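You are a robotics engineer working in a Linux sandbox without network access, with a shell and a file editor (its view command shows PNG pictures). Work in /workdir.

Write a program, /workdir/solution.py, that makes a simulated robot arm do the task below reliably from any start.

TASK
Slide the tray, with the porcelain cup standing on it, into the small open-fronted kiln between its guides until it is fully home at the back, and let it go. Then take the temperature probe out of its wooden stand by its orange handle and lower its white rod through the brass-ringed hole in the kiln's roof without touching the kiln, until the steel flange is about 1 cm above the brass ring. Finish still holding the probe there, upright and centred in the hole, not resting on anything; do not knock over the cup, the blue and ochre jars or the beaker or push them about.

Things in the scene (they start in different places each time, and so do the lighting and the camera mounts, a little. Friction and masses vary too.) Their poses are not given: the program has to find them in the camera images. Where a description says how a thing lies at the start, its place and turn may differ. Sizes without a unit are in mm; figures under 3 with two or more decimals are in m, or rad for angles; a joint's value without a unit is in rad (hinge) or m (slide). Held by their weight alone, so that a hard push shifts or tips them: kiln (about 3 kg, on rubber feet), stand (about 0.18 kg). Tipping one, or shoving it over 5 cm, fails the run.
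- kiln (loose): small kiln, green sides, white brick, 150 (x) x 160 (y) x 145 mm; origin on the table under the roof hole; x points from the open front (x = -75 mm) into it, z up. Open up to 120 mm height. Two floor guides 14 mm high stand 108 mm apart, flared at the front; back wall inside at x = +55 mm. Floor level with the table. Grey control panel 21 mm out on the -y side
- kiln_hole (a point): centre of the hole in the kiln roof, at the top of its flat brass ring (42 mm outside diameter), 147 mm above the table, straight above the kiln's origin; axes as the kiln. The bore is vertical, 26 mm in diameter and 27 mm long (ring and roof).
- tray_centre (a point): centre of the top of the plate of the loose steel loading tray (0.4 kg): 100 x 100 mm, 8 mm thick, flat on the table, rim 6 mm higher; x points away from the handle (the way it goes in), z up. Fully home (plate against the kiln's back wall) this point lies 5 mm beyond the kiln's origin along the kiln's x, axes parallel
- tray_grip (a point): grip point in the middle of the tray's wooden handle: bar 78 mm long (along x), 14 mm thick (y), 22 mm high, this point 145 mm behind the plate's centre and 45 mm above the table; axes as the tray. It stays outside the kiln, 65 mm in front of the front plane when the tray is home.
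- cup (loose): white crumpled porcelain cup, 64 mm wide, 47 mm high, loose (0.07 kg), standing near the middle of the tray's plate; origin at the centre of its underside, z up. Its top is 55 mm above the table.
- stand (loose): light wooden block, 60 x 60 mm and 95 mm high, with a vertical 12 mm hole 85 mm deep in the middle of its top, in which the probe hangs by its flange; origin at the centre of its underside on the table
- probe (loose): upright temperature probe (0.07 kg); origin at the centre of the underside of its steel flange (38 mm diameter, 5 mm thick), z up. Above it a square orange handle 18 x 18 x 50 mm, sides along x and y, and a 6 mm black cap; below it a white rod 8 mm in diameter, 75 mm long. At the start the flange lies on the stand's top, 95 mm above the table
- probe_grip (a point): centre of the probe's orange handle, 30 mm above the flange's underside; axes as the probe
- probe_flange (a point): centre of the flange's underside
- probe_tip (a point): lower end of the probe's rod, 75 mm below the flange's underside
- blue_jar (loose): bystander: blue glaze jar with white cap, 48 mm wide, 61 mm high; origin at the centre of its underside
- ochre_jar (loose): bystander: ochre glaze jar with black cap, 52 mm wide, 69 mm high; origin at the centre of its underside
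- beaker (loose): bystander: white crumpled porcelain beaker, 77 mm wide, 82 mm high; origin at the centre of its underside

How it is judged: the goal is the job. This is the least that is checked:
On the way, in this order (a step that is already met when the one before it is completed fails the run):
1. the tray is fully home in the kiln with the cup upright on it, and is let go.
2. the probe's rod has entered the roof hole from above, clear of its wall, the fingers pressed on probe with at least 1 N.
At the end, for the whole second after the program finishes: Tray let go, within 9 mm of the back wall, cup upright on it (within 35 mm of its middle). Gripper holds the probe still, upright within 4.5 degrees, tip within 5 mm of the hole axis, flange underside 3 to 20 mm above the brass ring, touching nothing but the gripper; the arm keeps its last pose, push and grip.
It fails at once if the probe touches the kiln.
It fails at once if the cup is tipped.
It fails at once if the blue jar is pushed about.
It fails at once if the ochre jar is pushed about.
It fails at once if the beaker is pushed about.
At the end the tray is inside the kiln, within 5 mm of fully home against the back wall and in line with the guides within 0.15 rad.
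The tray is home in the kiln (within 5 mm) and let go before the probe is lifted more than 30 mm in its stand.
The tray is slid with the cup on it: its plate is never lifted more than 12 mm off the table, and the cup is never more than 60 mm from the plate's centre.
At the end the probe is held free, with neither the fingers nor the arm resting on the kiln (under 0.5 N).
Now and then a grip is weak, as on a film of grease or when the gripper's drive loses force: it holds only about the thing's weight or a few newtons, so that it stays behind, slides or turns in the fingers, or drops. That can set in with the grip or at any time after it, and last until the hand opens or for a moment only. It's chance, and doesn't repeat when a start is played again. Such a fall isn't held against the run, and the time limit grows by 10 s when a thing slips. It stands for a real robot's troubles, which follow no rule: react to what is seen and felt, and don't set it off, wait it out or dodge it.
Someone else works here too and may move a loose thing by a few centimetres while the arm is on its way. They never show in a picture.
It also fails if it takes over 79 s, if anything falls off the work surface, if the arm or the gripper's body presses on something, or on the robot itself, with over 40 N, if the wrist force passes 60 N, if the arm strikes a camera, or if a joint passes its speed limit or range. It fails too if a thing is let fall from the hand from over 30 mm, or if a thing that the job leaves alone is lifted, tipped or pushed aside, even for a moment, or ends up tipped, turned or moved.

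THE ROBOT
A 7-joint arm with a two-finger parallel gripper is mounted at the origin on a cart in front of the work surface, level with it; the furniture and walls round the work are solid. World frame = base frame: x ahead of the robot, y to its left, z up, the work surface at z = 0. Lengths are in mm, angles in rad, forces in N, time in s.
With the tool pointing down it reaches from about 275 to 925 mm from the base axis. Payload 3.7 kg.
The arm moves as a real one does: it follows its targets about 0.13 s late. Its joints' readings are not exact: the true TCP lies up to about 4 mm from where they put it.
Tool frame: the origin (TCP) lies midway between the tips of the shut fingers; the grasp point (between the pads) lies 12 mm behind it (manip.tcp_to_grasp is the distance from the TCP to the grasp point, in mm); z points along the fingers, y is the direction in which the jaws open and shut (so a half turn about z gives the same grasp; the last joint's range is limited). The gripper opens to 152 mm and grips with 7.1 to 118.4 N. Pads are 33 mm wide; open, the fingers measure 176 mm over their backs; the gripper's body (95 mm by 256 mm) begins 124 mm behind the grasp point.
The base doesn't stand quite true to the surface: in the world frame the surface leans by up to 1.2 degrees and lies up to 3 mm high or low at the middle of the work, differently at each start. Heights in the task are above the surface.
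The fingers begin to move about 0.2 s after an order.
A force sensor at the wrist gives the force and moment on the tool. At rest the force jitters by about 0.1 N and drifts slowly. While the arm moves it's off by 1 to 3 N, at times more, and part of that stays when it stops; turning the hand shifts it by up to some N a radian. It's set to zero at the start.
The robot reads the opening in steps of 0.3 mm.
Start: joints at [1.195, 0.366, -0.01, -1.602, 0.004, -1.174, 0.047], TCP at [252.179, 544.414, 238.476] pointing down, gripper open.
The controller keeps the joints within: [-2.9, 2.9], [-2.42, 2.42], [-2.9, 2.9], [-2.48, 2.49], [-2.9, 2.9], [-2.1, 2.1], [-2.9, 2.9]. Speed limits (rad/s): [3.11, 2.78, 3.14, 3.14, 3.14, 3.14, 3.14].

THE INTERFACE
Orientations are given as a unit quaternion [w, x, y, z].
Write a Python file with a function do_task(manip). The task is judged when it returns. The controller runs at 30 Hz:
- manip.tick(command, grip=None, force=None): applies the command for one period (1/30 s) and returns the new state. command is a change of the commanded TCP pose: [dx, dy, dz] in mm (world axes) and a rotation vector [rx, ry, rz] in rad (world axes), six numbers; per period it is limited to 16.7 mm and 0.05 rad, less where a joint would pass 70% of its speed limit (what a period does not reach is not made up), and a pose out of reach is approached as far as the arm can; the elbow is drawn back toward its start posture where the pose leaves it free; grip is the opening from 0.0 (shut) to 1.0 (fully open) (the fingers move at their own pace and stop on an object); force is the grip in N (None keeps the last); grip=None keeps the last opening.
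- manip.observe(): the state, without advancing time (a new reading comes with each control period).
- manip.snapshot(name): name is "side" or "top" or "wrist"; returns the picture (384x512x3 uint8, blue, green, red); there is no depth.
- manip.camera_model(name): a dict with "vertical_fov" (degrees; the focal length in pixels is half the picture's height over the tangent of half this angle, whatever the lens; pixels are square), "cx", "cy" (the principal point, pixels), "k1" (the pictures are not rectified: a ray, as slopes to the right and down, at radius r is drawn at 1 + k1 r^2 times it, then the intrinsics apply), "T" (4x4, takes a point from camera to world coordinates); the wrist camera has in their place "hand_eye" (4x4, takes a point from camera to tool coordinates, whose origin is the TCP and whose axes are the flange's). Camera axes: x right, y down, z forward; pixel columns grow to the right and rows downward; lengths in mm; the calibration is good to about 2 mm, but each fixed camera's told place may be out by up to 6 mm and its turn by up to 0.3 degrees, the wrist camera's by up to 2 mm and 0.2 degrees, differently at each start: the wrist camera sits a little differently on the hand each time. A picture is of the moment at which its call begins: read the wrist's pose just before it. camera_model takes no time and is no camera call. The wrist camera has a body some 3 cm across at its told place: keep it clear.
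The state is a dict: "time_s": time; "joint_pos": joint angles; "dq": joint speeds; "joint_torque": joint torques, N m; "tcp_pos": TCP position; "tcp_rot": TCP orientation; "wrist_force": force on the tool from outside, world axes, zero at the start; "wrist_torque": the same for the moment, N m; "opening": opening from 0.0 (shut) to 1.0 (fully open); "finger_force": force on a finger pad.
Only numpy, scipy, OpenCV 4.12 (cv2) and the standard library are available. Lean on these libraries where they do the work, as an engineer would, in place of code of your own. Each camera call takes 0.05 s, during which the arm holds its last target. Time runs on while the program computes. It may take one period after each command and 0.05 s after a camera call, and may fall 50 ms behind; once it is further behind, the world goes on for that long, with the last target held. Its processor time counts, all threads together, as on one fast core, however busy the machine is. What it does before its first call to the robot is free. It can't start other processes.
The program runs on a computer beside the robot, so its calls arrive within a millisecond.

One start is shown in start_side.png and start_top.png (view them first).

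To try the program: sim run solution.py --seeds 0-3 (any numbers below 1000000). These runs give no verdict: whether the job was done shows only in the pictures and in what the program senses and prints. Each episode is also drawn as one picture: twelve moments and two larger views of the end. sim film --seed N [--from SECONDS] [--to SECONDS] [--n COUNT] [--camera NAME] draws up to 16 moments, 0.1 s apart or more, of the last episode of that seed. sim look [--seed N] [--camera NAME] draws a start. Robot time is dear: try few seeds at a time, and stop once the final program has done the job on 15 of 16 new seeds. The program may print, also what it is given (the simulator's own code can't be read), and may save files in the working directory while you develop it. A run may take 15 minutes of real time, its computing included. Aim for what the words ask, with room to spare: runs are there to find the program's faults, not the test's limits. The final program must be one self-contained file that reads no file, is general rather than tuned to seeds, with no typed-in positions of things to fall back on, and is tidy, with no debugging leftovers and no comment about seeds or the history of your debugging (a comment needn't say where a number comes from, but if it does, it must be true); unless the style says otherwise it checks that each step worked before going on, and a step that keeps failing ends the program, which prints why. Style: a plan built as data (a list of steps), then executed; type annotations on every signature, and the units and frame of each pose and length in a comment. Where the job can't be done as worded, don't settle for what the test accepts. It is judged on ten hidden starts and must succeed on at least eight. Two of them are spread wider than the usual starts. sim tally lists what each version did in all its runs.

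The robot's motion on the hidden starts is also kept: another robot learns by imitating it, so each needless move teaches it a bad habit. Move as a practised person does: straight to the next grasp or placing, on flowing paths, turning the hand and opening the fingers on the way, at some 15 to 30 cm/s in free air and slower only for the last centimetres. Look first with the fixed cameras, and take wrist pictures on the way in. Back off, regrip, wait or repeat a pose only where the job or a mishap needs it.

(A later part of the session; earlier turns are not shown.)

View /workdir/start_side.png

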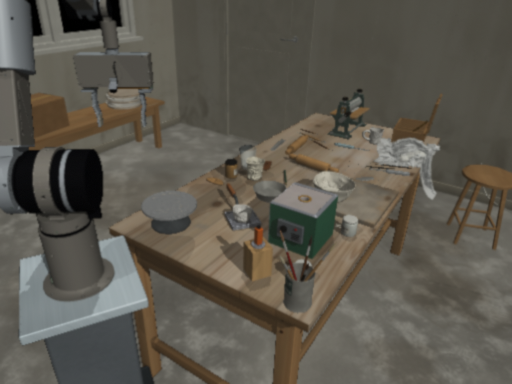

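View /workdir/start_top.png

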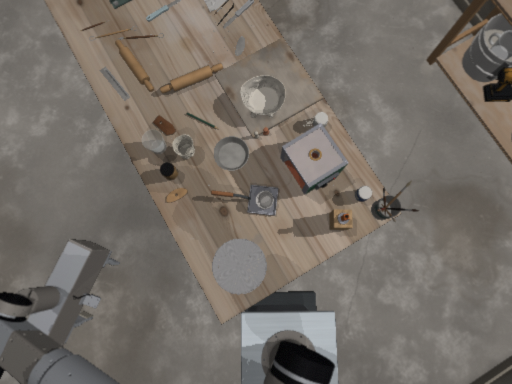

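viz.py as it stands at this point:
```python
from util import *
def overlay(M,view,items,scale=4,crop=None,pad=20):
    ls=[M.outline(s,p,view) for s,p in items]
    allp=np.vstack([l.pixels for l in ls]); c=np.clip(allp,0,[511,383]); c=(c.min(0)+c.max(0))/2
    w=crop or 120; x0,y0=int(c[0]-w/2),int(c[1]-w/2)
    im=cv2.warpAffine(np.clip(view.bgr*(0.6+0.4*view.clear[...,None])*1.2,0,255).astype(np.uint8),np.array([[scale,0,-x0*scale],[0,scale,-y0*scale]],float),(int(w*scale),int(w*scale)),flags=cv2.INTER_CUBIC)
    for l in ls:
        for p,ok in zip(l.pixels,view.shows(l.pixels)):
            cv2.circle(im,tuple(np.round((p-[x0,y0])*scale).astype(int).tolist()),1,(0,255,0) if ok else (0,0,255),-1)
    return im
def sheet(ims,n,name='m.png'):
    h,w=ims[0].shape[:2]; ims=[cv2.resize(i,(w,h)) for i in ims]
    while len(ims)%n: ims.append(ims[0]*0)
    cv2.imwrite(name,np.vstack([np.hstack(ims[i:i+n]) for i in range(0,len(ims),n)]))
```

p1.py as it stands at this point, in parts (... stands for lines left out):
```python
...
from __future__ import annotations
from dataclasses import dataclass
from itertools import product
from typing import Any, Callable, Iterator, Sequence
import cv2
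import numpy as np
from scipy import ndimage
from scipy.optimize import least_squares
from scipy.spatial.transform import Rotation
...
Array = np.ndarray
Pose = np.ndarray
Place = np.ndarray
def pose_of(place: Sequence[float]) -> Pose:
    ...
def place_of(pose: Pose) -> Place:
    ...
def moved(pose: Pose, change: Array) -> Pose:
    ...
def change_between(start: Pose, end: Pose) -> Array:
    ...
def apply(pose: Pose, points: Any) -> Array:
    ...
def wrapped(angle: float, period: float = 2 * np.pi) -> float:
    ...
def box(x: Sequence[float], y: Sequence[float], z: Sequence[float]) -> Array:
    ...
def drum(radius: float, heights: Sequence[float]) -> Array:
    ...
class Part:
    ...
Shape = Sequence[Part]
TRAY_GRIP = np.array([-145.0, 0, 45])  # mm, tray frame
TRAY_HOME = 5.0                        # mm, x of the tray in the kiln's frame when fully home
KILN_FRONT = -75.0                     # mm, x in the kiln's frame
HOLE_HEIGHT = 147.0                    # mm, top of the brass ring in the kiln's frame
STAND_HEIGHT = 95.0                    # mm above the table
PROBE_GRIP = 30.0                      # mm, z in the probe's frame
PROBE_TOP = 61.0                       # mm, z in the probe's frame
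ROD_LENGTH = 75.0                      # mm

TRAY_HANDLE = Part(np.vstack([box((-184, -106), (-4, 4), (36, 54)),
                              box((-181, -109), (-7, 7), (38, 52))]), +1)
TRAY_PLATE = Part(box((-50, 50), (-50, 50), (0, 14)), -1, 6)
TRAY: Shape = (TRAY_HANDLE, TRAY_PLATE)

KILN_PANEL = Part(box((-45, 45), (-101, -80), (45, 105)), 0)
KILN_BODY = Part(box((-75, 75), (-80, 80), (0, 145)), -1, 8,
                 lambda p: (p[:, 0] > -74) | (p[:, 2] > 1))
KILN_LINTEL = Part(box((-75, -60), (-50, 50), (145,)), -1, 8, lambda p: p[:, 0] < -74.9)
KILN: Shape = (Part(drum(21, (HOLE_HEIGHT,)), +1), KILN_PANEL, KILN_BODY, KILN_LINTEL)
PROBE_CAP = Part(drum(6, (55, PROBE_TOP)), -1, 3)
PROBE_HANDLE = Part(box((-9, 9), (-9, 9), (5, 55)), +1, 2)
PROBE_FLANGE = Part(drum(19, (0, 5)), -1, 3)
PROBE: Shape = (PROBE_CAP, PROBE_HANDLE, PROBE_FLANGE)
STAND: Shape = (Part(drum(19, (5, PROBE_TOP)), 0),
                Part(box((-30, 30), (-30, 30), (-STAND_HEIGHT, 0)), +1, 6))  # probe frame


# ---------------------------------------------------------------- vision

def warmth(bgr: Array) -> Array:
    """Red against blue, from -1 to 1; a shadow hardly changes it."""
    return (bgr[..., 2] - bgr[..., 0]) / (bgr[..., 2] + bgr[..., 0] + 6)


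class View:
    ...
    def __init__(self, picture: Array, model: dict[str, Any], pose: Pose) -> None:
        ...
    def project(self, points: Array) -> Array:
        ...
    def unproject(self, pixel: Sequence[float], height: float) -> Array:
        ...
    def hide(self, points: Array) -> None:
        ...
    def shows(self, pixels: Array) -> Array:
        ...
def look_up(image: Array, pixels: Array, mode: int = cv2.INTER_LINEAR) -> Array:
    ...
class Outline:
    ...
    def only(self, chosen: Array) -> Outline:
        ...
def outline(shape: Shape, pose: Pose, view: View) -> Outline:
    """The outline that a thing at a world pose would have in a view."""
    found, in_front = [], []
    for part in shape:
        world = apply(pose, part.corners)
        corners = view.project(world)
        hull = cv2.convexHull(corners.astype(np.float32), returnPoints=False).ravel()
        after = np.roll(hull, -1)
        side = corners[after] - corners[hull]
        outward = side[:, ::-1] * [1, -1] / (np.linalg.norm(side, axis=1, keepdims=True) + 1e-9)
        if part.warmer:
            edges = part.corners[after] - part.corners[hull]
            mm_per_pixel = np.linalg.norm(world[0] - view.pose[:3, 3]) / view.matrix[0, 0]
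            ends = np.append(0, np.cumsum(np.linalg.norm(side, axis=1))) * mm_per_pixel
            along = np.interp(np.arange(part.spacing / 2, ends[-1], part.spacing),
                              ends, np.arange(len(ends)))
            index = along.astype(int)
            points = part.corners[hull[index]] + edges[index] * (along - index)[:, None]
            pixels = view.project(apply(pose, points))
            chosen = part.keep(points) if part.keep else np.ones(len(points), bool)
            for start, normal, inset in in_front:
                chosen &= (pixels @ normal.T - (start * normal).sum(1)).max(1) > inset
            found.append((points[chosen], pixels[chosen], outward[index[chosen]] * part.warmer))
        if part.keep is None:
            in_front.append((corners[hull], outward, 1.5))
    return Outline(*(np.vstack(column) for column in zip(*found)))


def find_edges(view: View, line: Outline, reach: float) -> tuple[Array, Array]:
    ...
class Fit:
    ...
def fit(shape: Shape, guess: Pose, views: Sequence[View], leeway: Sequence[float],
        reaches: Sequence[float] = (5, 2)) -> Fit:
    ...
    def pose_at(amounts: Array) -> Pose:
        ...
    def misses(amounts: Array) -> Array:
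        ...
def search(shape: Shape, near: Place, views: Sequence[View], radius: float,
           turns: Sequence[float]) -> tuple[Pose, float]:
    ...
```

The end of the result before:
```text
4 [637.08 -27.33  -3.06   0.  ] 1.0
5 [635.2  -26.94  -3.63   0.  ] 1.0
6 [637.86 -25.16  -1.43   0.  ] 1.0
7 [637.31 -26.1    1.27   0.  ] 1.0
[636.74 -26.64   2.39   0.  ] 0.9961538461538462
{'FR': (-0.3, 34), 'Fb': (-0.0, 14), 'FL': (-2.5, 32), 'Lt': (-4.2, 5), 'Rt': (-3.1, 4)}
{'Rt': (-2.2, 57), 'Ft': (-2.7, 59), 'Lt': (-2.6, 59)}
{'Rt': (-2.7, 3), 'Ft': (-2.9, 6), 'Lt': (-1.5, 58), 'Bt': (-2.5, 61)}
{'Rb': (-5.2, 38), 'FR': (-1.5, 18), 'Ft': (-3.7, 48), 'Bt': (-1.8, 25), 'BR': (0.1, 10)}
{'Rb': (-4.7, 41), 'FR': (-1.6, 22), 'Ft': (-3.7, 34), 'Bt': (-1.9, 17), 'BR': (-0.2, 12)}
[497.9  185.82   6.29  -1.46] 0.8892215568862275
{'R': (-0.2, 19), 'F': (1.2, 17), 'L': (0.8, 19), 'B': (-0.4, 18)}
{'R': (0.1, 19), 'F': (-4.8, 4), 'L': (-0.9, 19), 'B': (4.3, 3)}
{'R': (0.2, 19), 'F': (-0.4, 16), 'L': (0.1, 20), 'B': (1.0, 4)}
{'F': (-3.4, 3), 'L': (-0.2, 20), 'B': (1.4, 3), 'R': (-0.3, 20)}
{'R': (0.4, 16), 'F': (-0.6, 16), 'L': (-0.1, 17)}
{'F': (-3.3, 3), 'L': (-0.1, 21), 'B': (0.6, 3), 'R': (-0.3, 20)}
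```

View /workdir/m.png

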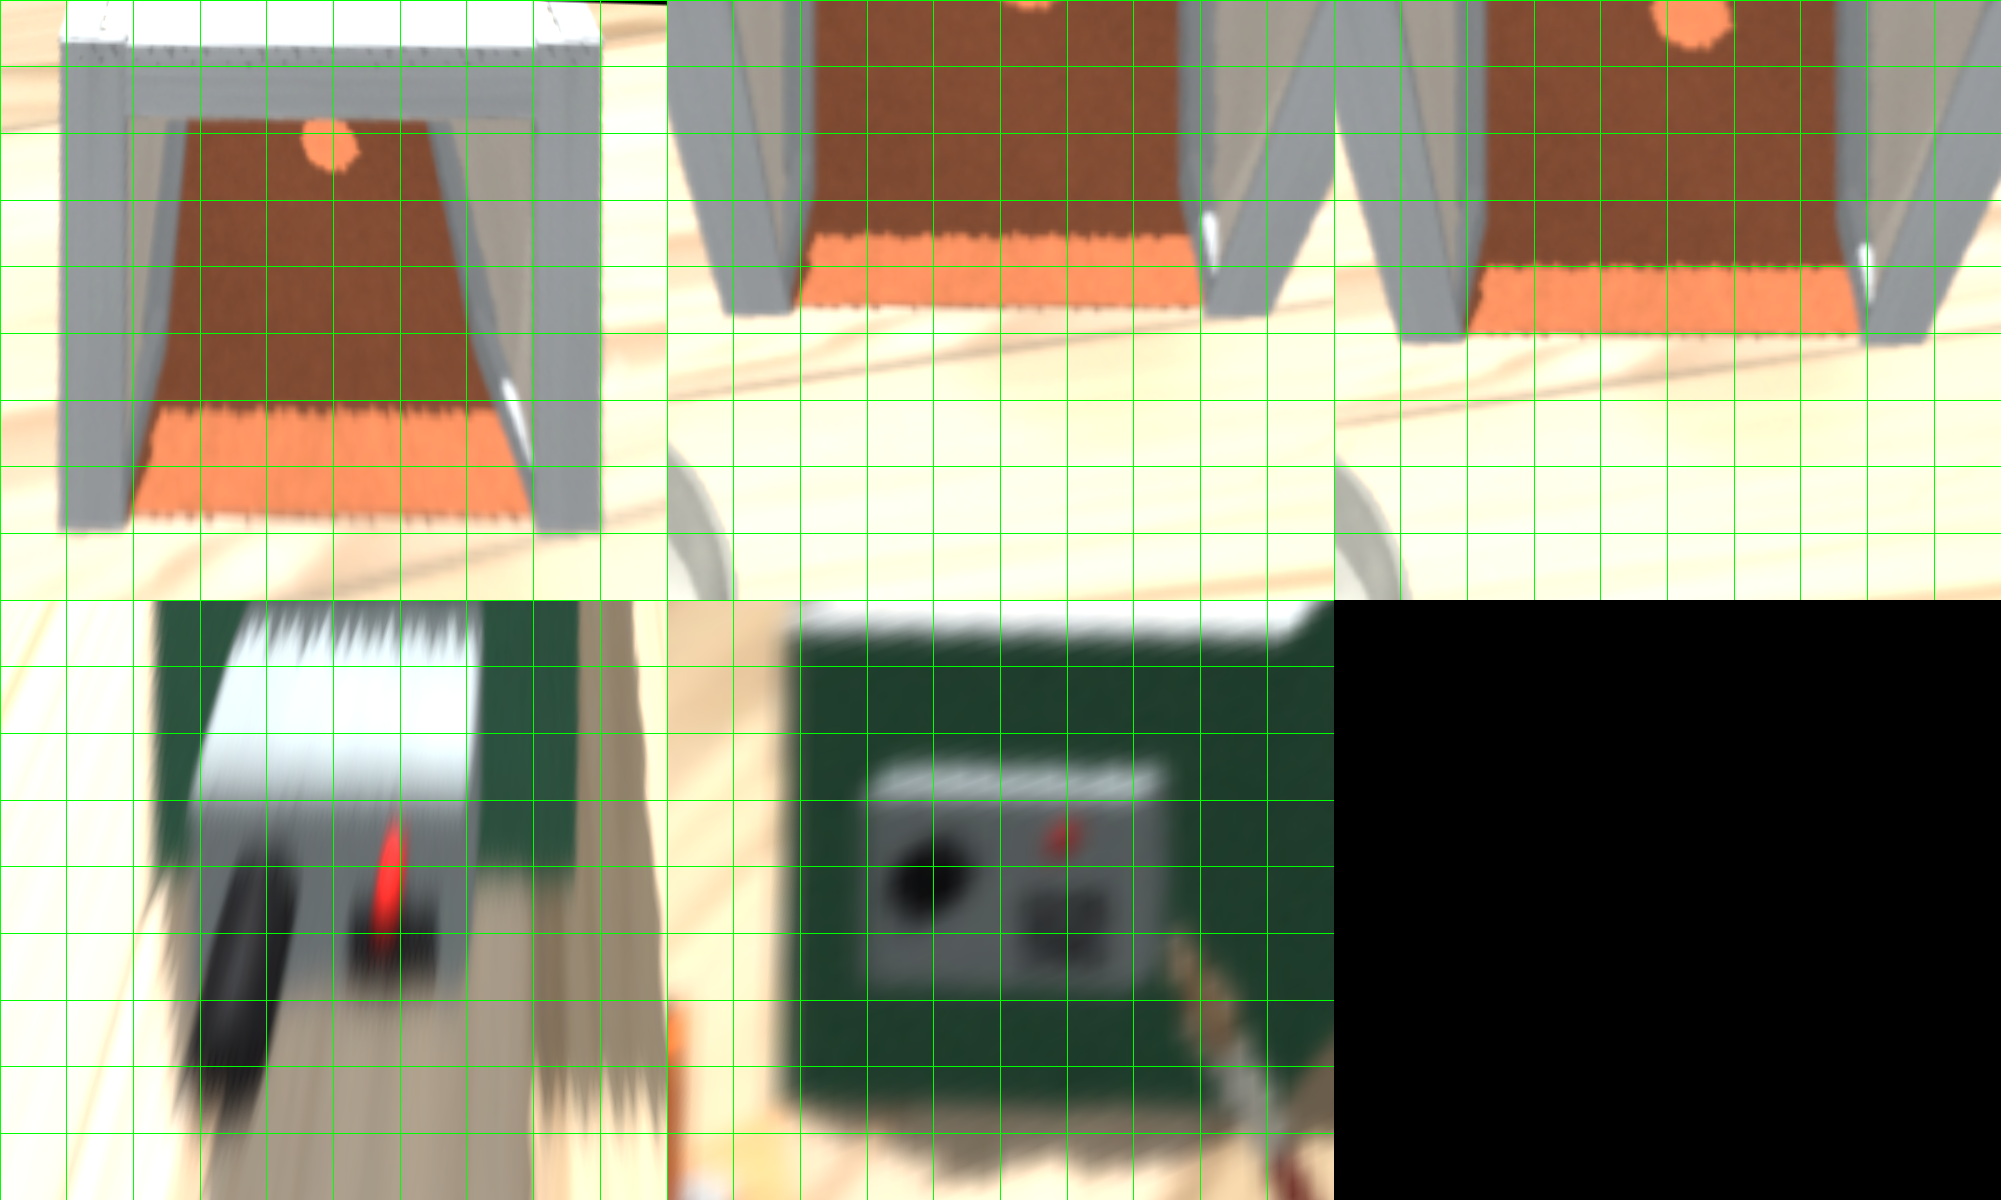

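```bash
cd /workdir; python3 - <<'E'
s=open('p1.py').read()
a=s.index('TRAY_HANDLE = Part'); b=s.index('# ---------------------------------------------------------------- vision')
s=s[:a]+'''TRAY_HANDLE = Part(np.vstack([box((-183, -106.5), (-3, 3), (41, 50)),
                              box((-179, -109), (-7, 7), (38, 52))]), +1)
TRAY_PLATE = Part(box((-50, 50), (-50, 50), (0, 14)), -1, 6)
TRAY: Shape = (TRAY_HANDLE, TRAY_PLATE)

# The kiln's steel trim stands 1.5 mm proud of its walls and roof.
KILN_RING = Part(drum(20.8, (HOLE_HEIGHT,)), +1, 3)
KILN_PANEL = Part(box((-40, 45), (-101, -80), (43, 100)), 0)
KILN_BODY = Part(box((-76.5, 76.5), (-81.5, 81.5), (0, 146.5)), -1, 7,
                 lambda p: (p[:, 0] > -76) | (p[:, 2] > 1) | (np.abs(p[:, 1]) > 64))
KILN_SILL = Part(box((-74, -70), (-56, 56), (0,)), +1, 10, lambda p: p[:, 0] < -73.9)
KILN: Shape = (KILN_RING, KILN_PANEL, KILN_BODY)

PROBE_CAP = Part(drum(5, (55, PROBE_TOP)), -1, 2)
PROBE_HANDLE = Part(np.vstack([box((-9, 9), (-7, 7), (5, 54)), box((-7, 7), (-9, 9), (5, 54))]), +1, 2)
PROBE_FLANGE = Part(drum(19, (0, 5)), -1, 2)
PROBE: Shape = (PROBE_CAP, PROBE_HANDLE, PROBE_FLANGE)
STAND_BLOCK = Part(box((-30, 30), (-30, 30), (-STAND_HEIGHT, 0)), +1, 5)  # in the probe's frame


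'''+s[b:]
s=s.replace("if part.keep is None:\n            in_front.append((corners[hull], outward, 1.5))","in_front.append((corners[hull], outward))")
s=s.replace("for start, normal, inset in in_front","for start, normal in in_front").replace(".max(1) > inset",".max(1) > 1.5")
s=s.replace("KILN_SILL = Part(box((-74, -70), (-56, 56), (0,)), +1, 10, lambda p: p[:, 0] < -73.9)\n","")
s+='''

class Setback(Exception):
    """A step did not work; the message says why."""


FLAT = (20, 20, 0, 0, 0, 0.2)     # leeway of a thing on a surface of known height
RAISED = (20, 20, 5, 0, 0, 0.2)   # leeway when the height is to be measured too


def largest_blob(mask: Array, name: str) -> Array:
    """The centre (pixels) of the largest patch in a mask."""
    count, _, stats, centres = cv2.connectedComponentsWithStats(mask.astype(np.uint8))
    if count < 2:
        raise Setback(f"the {name} is not in the picture")
    return centres[1 + np.argmax(stats[1:, cv2.CC_STAT_AREA])]


def is_green(bgr: Array) -> Array:
    """Whether colours are the green of the kiln's sides."""
    return (bgr[..., 1] > 1.3 * bgr[..., 2] + 2) & (bgr[..., 1] > 1.1 * bgr[..., 0])


def is_grey(top: View) -> Array:
    """Mask of the pixels that are less warm than the table's wood."""
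    levels = np.clip(top.warmth * 850, 0, 255).astype(np.uint8)
    return cv2.threshold(levels, 0, 1, cv2.THRESH_BINARY_INV | cv2.THRESH_OTSU)[1]


def wall_agreement(kiln: Pose, side: View) -> float:
    """How well the walls facing the camera are green, bar the open front and the control panel."""
    eye = apply(np.linalg.inv(kiln), side.pose[:3, 3])
    along, up = np.linspace(-60, 60, 9), np.linspace(20, 120, 6)
    ends = box((np.copysign(75, eye[0]),), along, up)
    sides = box(along, (np.copysign(85, eye[1]),), up)
    panel = (sides[:, 1] < 0) & (np.abs(sides[:, 0]) < 42) & (np.abs(sides[:, 2] - 72) < 30)
    seen = is_green(look_up(side.bgr, side.project(apply(kiln, np.vstack([ends, sides])))))
    return float(np.mean(seen.ravel() == np.append(ends[:, 0] > 0, ~panel)))


def find_kiln(top: View, side: View) -> Fit:
    """The kiln, anywhere in the fixed cameras' pictures, as the top camera places it."""
    wall = side.unproject(largest_blob(is_green(side.bgr), "kiln"), 70)[:2]
    away = wall - side.pose[:2, 3]
    near = np.append(wall + 70 * away / np.linalg.norm(away), [0, 0])
    rough, _ = search(KILN, near, [top, side], 48, np.arange(12) * np.pi / 24)
    turned = [rough @ pose_of([0, 0, 0, quarter * np.pi / 2]) for quarter in range(4)]
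    rough = max(turned, key=lambda pose: wall_agreement(pose, side))
    return refind(KILN, rough, [top], FLAT, 20)


def find_tray(top: View) -> Fit:
    """The tray, anywhere in the top picture: a grey patch of the plate's size with its handle."""
    depth = cv2.distanceTransform(is_grey(top), cv2.DIST_L2, 5) * top.pose[2, 3] / top.matrix[0, 0]
    peaks = (depth == ndimage.maximum_filter(depth, 15)) & (np.abs(depth - 52) < 14)
    centres = cv2.connectedComponentsWithStats(cv2.dilate(peaks.astype(np.uint8), None))[3][1:]
    tries = [search(TRAY, np.append(top.unproject(centre, 8)[:2], [0, 0]), [top], 12,
                    np.arange(48) * np.pi / 24) for centre in centres]
    if not tries:
        raise Setback("the tray is not in the picture")
    return fit(TRAY, max(tries, key=lambda found: found[1])[0], [top], FLAT, (3, 2))


def find_probe(top: View, side: View) -> Fit:
    """The probe in its stand, anywhere in the fixed cameras' pictures; the turn is the stand's."""
    orange = (side.warmth > 0.6) & (side.bgr[..., 1] > 1.5 * side.bgr[..., 0])
    handle = side.unproject(largest_blob(orange, "probe"), STAND_HEIGHT + PROBE_GRIP)
    shape = (*PROBE, STAND_BLOCK)
    rough, _ = search(shape, np.append(handle[:2], [STAND_HEIGHT, 0]), [top], 48,
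                      np.arange(8) * np.pi / 16)
    return fit(shape, rough, [top], FLAT, (3, 2))


def refind(shape: Shape, last: Pose, views: Sequence[View], leeway: Sequence[float],
           radius: float = 60) -> Fit:
    """A thing that may have been moved within a radius (mm) of its last world pose."""
    rough, _ = search(shape, place_of(last), views, radius, np.linspace(-0.3, 0.3, 7))
    return fit(shape, rough, views, leeway, (4, 2))
'''
open('p1.py','w').write(s)
E
cat > t3.py <<'E'
from viz import *
import p1 as M, time
from p1 import *
ims=[]
for d in starts():
  top,side=[View(d[c],d[c+'_m'],d[c+'_m']['T']) for c in('top','side')]
  out='';fs=[]
  for f in (lambda:find_tray(top),lambda:find_kiln(top,side),lambda:find_probe(top,side)):
    t=time.process_time();r=f();q=place_of(r.pose)*[1,1,1,57.3];out+='%s %d %.2f %3.0fms | '%(q.round(0),r.matched,r.share,(time.process_time()-t)*1e3);fs.append(r.pose)
  print(out,[round(wall_agreement(fs[1]@pose_of([0,0,0,k*np.pi/2]),side),2) for k in range(4)])
  top.clear=1-is_grey(top)
  ims.append(overlay(M,top,[(TRAY,fs[0]),(KILN,fs[1]),((*PROBE,STAND_BLOCK),fs[2])],2.2,220))
sheet(ims,4)
E
OMP_NUM_THREADS=1 python3 t3.py
```

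View /workdir/m.png

```text
[566.  66.   0. -87.] 109 0.97 585ms | [ 641. -139.    0.  -52.] 114 0.99 155ms | [ 424. -169.   95.   -2.] 138 0.90  75ms |  [0.69, 0.47, 0.31, 0.7]
[506. 187.   0. -84.] 114 1.00 553ms | [646. -27.   0. -69.] 113 1.00 160ms | [ 435. -127.   95.   68.] 135 0.91  75ms |  [0.87, 0.41, 0.27, 0.68]
[ 438.   70.    0. -120.] 112 1.00 829ms | [667. -69.   0. -67.] 109 0.96 191ms | [463. -76.  95.   9.] 125 0.86  90ms |  [0.89, 0.4, 0.31, 0.63]
[552.  71.   0. -90.] 112 1.00 671ms | [615. -79.   0. -59.] 112 0.97 150ms | [417. -96.  95.  31.] 127 0.88  68ms |  [0.91, 0.38, 0.27, 0.67]
[ 548.   79.    0. -111.] 112 1.00 766ms | [ 672. -165.    0.  -64.] 83 0.72 153ms | [ 447. -157.   95.   22.] 116 0.77  68ms |  [0.83, 0.47, 0.25, 0.61]
[515.  74.   0. -94.] 112 1.00 708ms | [ 633. -154.    0.   19.] 75 0.63 157ms | [ 401. -157.   95.   81.] 135 0.88  69ms |  [0.62, 0.44, 0.07, 0.21]
[495. 219.   0. -84.] 114 1.00 752ms | [ 644. -152.    0.  -62.] 114 0.99 150ms | [ 417. -117.   95.   20.] 127 0.88  68ms |  [0.8, 0.45, 0.36, 0.46]
[571.  88.   0. -97.] 111 0.99 871ms | [596.  26.   0.  -3.] 27 0.24 151ms | [ 467. -116.   95.    5.] 126 0.85  69ms |  [0.64, 0.49, 0.0, 0.15]
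Traceback (most recent call last):
  File "/workdir/t3.py", line 9, in <module>
    t=time.process_time();r=f();q=place_of(r.pose)*[1,1,1,57.3];out+='%s %d %.2f %3.0fms | '%(q.round(0),r.matched,r.share,(time.process_time()-t)*1e3);fs.append(r.pose)
                            ~^^
  File "/workdir/t3.py", line 8, in <lambda>
    for f in (lambda:find_tray(top),lambda:find_kiln(top,side),lambda:find_probe(top,side)):
                                           ~~~~~~~~~^^^^^^^^^^
  File "/workdir/p1.py", line 332, in find_kiln
    wall = side.unproject(largest_blob(is_green(side.bgr), "kiln"), 70)[:2]
                          ~~~~~~~~~~~~^^^^^^^^^^^^^^^^^^^^^^^^^^^^
  File "/workdir/p1.py", line 304, in largest_blob
    raise Setback(f"the {name} is not in the picture")
p1.Setback: the kiln is not in the picture
```

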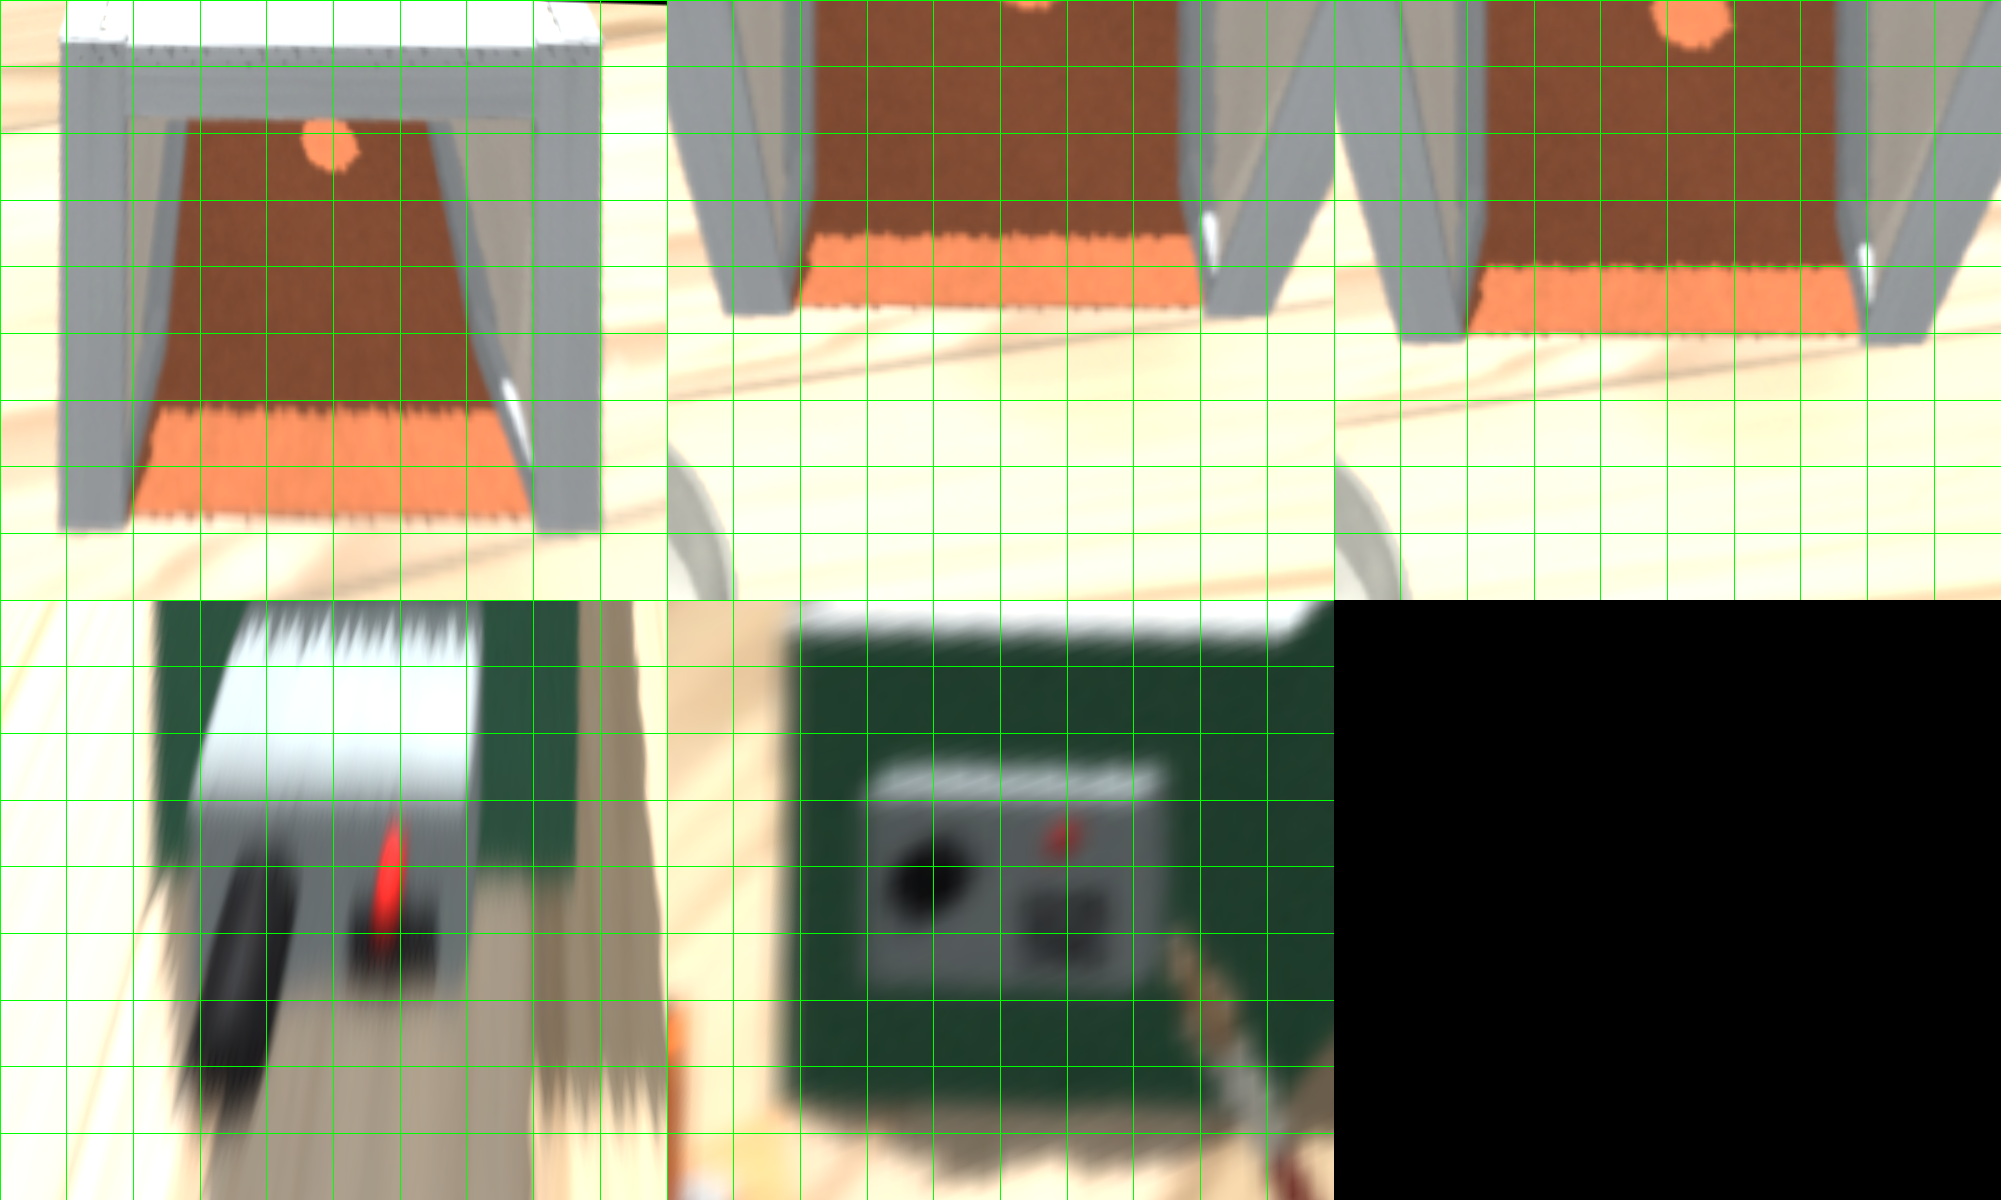

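```bash
cd /workdir; cat > t4.py <<'E'
from viz import *
from p1 import *
ims=[]
for d in starts():
  top,side=[View(d[c],d[c+'_m'],d[c+'_m']['T']) for c in('top','side')]
  b=cv2.blur(side.bgr,(3,3));g=(b[...,1]-b[...,2])/(b[...,1]+b[...,2]+6)
  m=np.zeros_like(g,bool);m[160:280,240:380]=g[160:280,240:380]>.08
  o=side.warmth>.55
  print(np.median(b[m],0),np.percentile(g[m],[20,50,80]),m.sum(),np.median(side.bgr[o],0),o.sum(),side.warmth.max())
  ims.append(np.hstack([d['side'][80:320,150:400],cv2.applyColorMap(np.clip(g*500+100,0,255).astype(np.uint8),cv2.COLORMAP_TURBO)[80:320,150:400],np.dstack([is_grey(top)*255]*3)[60:300,130:410]]))
sheet(ims,2)
E
python3 t4.py
```

View /workdir/m.png

```text
[31.11 44.78 23.83] [0.19 0.28 0.29] 1576 [ 18.  51. 119.] 106 0.73333335
[26.   35.33 18.33] [0.21 0.29 0.29] 2008 [17. 46. 99.] 71 0.72192514
[29.78 40.11 20.89] [0.2  0.29 0.29] 2076 [ 19.  54. 120.] 76 0.7202797
[25.67 34.11 18.22] [0.21 0.27 0.28] 1881 [13.5 36.  85.5] 88 0.7373737
[25.67 36.11 18.89] [0.2  0.28 0.29] 1904 [13. 34. 85.] 104 0.76237625
[30.   39.   29.67] [0.12 0.13 0.14] 1604 [ 27.  59. 119.] 23 0.6312849
[27.89 36.22 18.  ] [0.18 0.3  0.32] 1827 [15. 42. 97.] 97 0.74545455
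[38.11 47.33 38.78] [0.09 0.09 0.1 ] 827 [20. 45. 93.] 78 0.6727273
[36.5  49.33 40.11] [0.09 0.1  0.1 ] 702 [ 30.  58. 115.] 60 0.6231884
[38.56 48.67 37.89] [0.11 0.12 0.12] 1409 [ 35.   71.  139.5] 14 0.61904764
[41.   54.67 40.67] [0.11 0.14 0.15] 1789 [nan nan nan] 0 0.5117371
[39.78 50.   37.22] [0.11 0.13 0.14] 1790 [ 30.  58. 115.] 16 0.572327
numpy/_core/fromnumeric.py:3860: RuntimeWarning: Mean of empty slice.
  return _methods._mean(a, axis=axis, dtype=dtype,
numpy/_core/_methods.py:136: RuntimeWarning: invalid value encountered in divide
  ret = um.true_divide(
```

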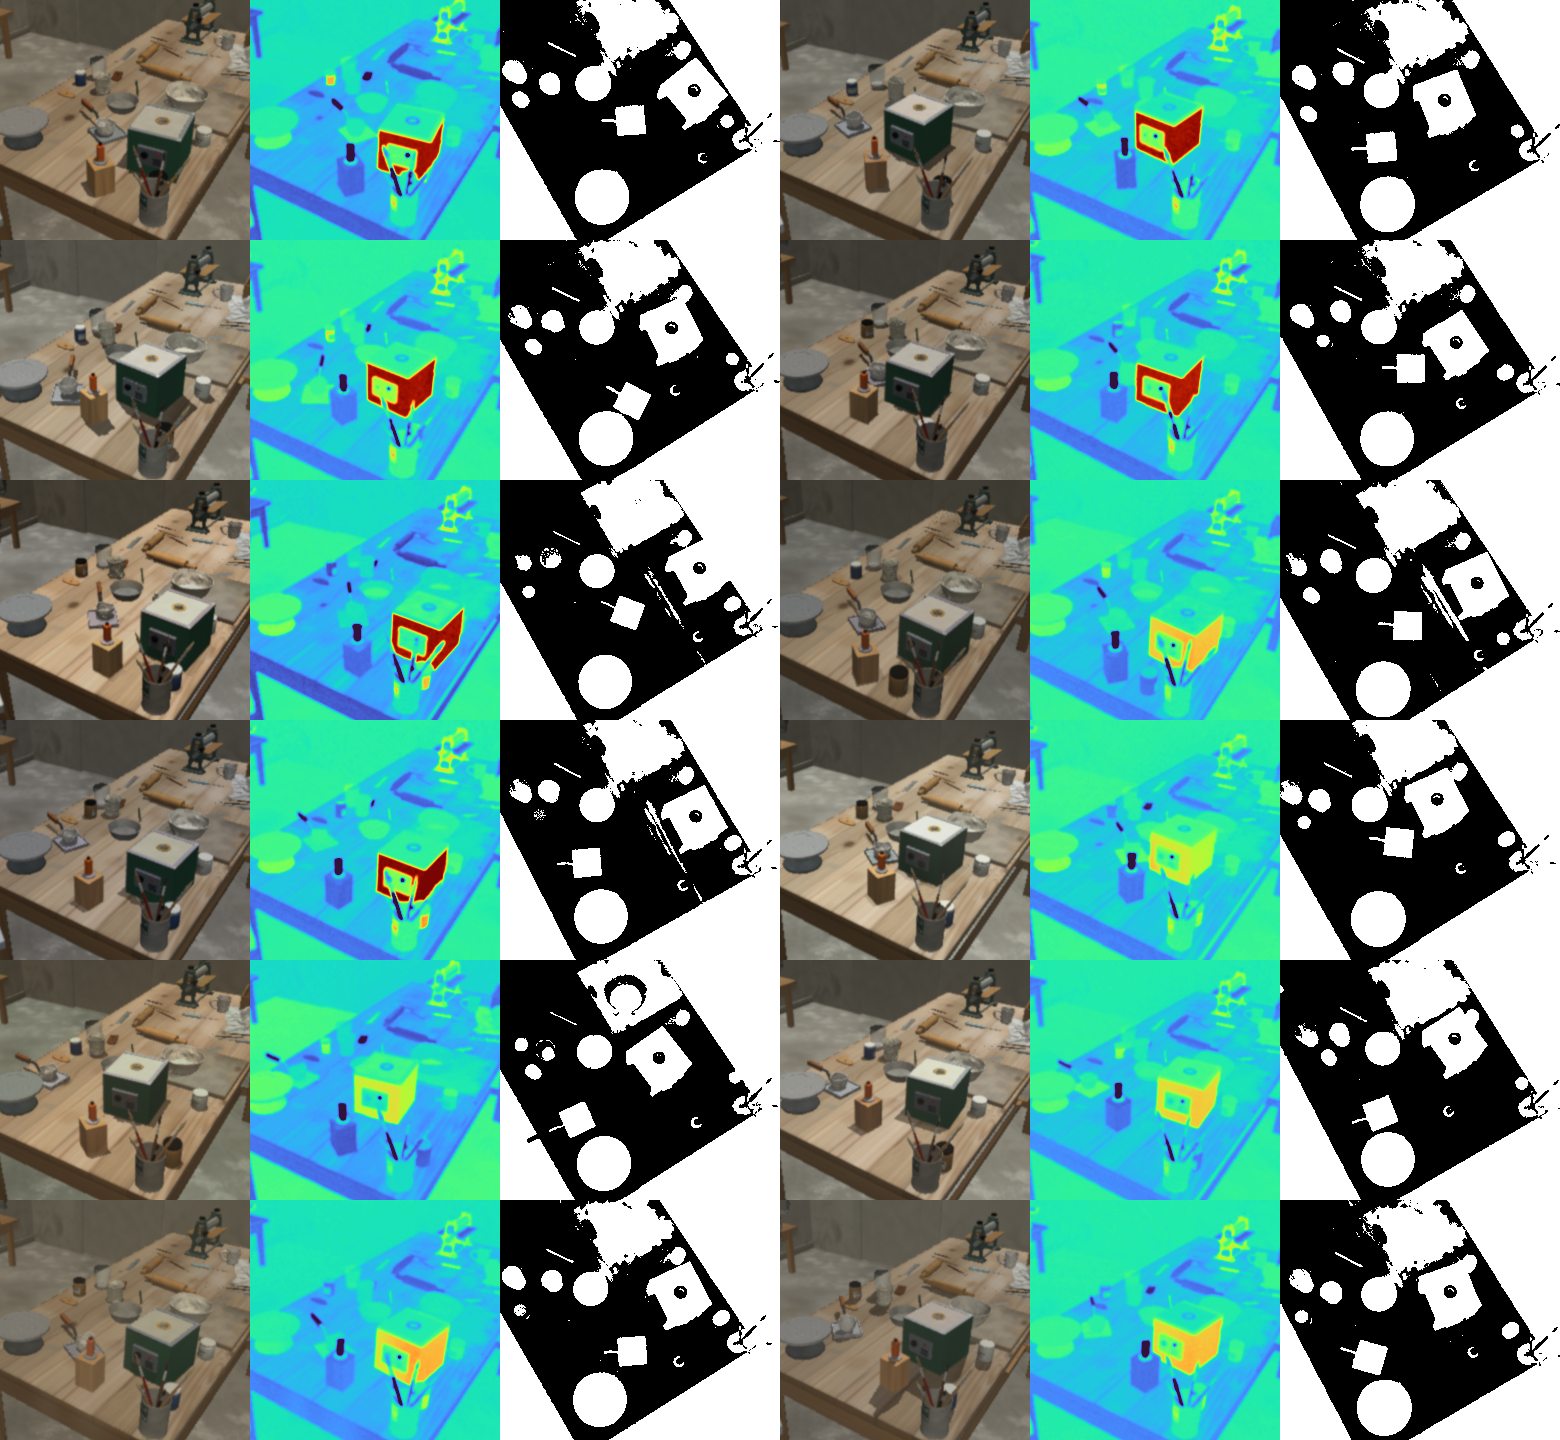

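```bash
cd /workdir; python3 - <<'E'
s=open('p1.py').read()
a=s.index('def largest_blob'); b=s.index('def refind')
s=s[:a]+'''def grey_mask(top: View) -> Array:
    """Mask of the patches that are less warm than the table's wood."""
    levels = np.clip(top.warmth * 850, 0, 255).astype(np.uint8)
    split = cv2.threshold(levels, 0, 1, cv2.THRESH_BINARY | cv2.THRESH_OTSU)[0]
    disc = cv2.getStructuringElement(cv2.MORPH_ELLIPSE, (7, 7))
    return cv2.morphologyEx((levels < 0.9 * split).astype(np.uint8), cv2.MORPH_OPEN, disc)


def green_mask(side: View) -> Array:
    """Mask of the greenest broad patch in the picture: the kiln's walls."""
    green = cv2.blur(side.bgr[..., 1] / (side.bgr.sum(-1) + 9), (3, 3))
    row, column = np.unravel_index(np.argmax(cv2.blur(green, (25, 25))), green.shape)
    window = np.s_[max(row - 70, 0):row + 70, max(column - 70, 0):column + 70]
    mask = np.zeros(green.shape, np.uint8)
    mask[window] = green[window] > (np.percentile(green[window], 96) + np.median(green)) / 2
    return mask


def wall_agreement(kiln: Pose, side: View, green: Array) -> float:
    """How well the walls facing the camera are green, bar the open front and the control panel."""
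    eye = apply(np.linalg.inv(kiln), side.pose[:3, 3])
    along, up = np.linspace(-60, 60, 9), np.linspace(20, 120, 6)
    ends = box((np.copysign(75, eye[0]),), along, up)
    sides = box(along, (np.copysign(85, eye[1]),), up)
    panel = (sides[:, 1] < 0) & (np.abs(sides[:, 0]) < 42) & (np.abs(sides[:, 2] - 72) < 30)
    seen = look_up(green, side.project(apply(kiln, np.vstack([ends, sides]))), cv2.INTER_NEAREST)
    return float(np.mean(seen.ravel() == np.append(ends[:, 0] > 0, ~panel)))


def find_kiln(top: View, side: View) -> Fit:
    """The kiln, anywhere in the fixed cameras' pictures, as the top camera places it."""
    green = green_mask(side)
    wall = side.unproject(np.median(np.argwhere(green), axis=0)[::-1], 70)[:2]
    away = wall - side.pose[:2, 3]
    near = np.append(wall + 70 * away / np.linalg.norm(away), [0, 0])
    rough, _ = search(KILN, near, [top], 60, np.arange(24) * np.pi / 24)
    fits = [fit(KILN, rough @ pose_of([0, 0, 0, quarter * np.pi / 2]), [top], FLAT, (4, 2))
            for quarter in range(4)]
    return max(fits, key=lambda found: found.share + wall_agreement(found.pose, side, green))


def find_tray(top: View) -> Fit:
    """The tray, anywhere in the top picture: a grey island of the plate's size with its handle."""
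    grey = grey_mask(top)
    depth = cv2.distanceTransform(grey, cv2.DIST_L2, 5) * top.pose[2, 3] / top.matrix[0, 0]
    peaks = ((depth == ndimage.maximum_filter(depth, 11)) & (np.abs(depth - 52) < 12)
             & (cv2.blur(grey.astype(np.float32), (49, 49)) < 0.62))
    centres = cv2.connectedComponentsWithStats(cv2.dilate(peaks.astype(np.uint8), None))[3][1:]
    tries = [search(TRAY, np.append(top.unproject(centre, 8)[:2], [0, 0]), [top], 12,
                    np.arange(48) * np.pi / 24) for centre in centres]
    if not tries:
        raise Setback("the tray is not in the top picture")
    return fit(TRAY, max(tries, key=lambda found: found[1])[0], [top], FLAT, (3, 2))


def find_probe(top: View, side: View) -> Fit:
    """The probe in its stand, anywhere in the fixed cameras' pictures; the turn is the stand's."""
    orange = cv2.blur(side.warmth, (5, 11))
    shape, tries = (*PROBE, STAND_BLOCK), []
    for _ in range(3):
        pixel = cv2.minMaxLoc(orange)[3]
        cv2.circle(orange, pixel, 14, 0, -1)
        near = np.append(side.unproject(pixel, STAND_HEIGHT + PROBE_GRIP)[:2], [STAND_HEIGHT, 0])
        tries.append(search(shape, near, [top], 48, np.arange(6) * np.pi / 12))
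    return fit(shape, max(tries, key=lambda found: found[1])[0], [top], FLAT, (3, 2))


'''+s[b:]
open('p1.py','w').write(s)
E
sed -i 's/is_grey/grey_mask/; s/,side),2) for k/,side,green_mask(side)),2) for k/' t3.py; OMP_NUM_THREADS=1 python3 t3.py
```

View /workdir/m.png

```text
[566.  66.   0. -87.] 109 0.97 420ms | [ 641. -139.    0.  -52.] 114 0.99 311ms | [ 424. -169.   95.   -2.] 137 0.90 155ms |  [0.68, 0.5, 0.33, 0.71]
[506. 187.   0. -84.] 114 1.00 449ms | [646. -27.   0. -69.] 113 1.00 251ms | [ 435. -127.   95.   68.] 134 0.91 141ms |  [0.89, 0.44, 0.27, 0.69]
[ 438.   70.    0. -120.] 112 1.00 411ms | [667. -69.   0. -67.] 109 0.96 257ms | [463. -76.  95.   9.] 124 0.87 168ms |  [0.88, 0.44, 0.3, 0.61]
[552.  71.   0. -90.] 112 1.00 403ms | [615. -79.   0. -59.] 112 0.97 228ms | [417. -96.  95.  31.] 128 0.88 135ms |  [0.9, 0.41, 0.26, 0.69]
[ 548.   79.    0. -111.] 112 1.00 572ms | [ 672. -165.    0.  -64.] 83 0.72 284ms | [ 447. -157.   95.   21.] 118 0.78 160ms |  [0.82, 0.45, 0.24, 0.65]
[515.  74.   0. -94.] 112 1.00 402ms | [ 633. -154.    0.  -67.] 113 0.98 272ms | [ 401. -157.   95.   81.] 134 0.87 153ms |  [0.88, 0.59, 0.26, 0.64]
[495. 219.   0. -84.] 114 1.00 383ms | [ 644. -152.    0.  -62.] 114 0.99 271ms | [ 417. -117.   95.   20.] 128 0.88 157ms |  [0.79, 0.44, 0.33, 0.46]
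[571.  88.   0. -97.] 111 0.99 546ms | [690. -39.   0. -65.] 107 0.93 271ms | [ 467. -116.   95.    5.] 126 0.86 152ms |  [0.87, 0.36, 0.31, 0.65]
[460. 254.   0. -66.] 115 1.00 1050ms | [644. -34.   0. -55.] 112 0.99 305ms | [ 430. -155.   95.   -4.] 116 0.78 175ms |  [0.9, 0.49, 0.28, 0.76]
[475. 196.   0. -68.] 114 1.00 425ms | [715. -58.   0. -55.] 108 0.94 267ms | [475. -41.  95.  19.] 130 0.88 176ms |  [0.68, 0.34, 0.48, 0.48]
[473.  47.   0. -88.] 111 1.00 467ms | [ 654. -118.    0.  -66.] 115 1.00 246ms | [ 426. -108.   95.   30.] 126 0.88 193ms |  [0.92, 0.52, 0.28, 0.56]
[ 468.  216.    0. -105.] 112 0.98 465ms | [673. -52.   0. -68.] 109 0.96 254ms | [ 480. -132.   95.   20.] 139 0.91 171ms |  [0.88, 0.54, 0.26, 0.77]
```

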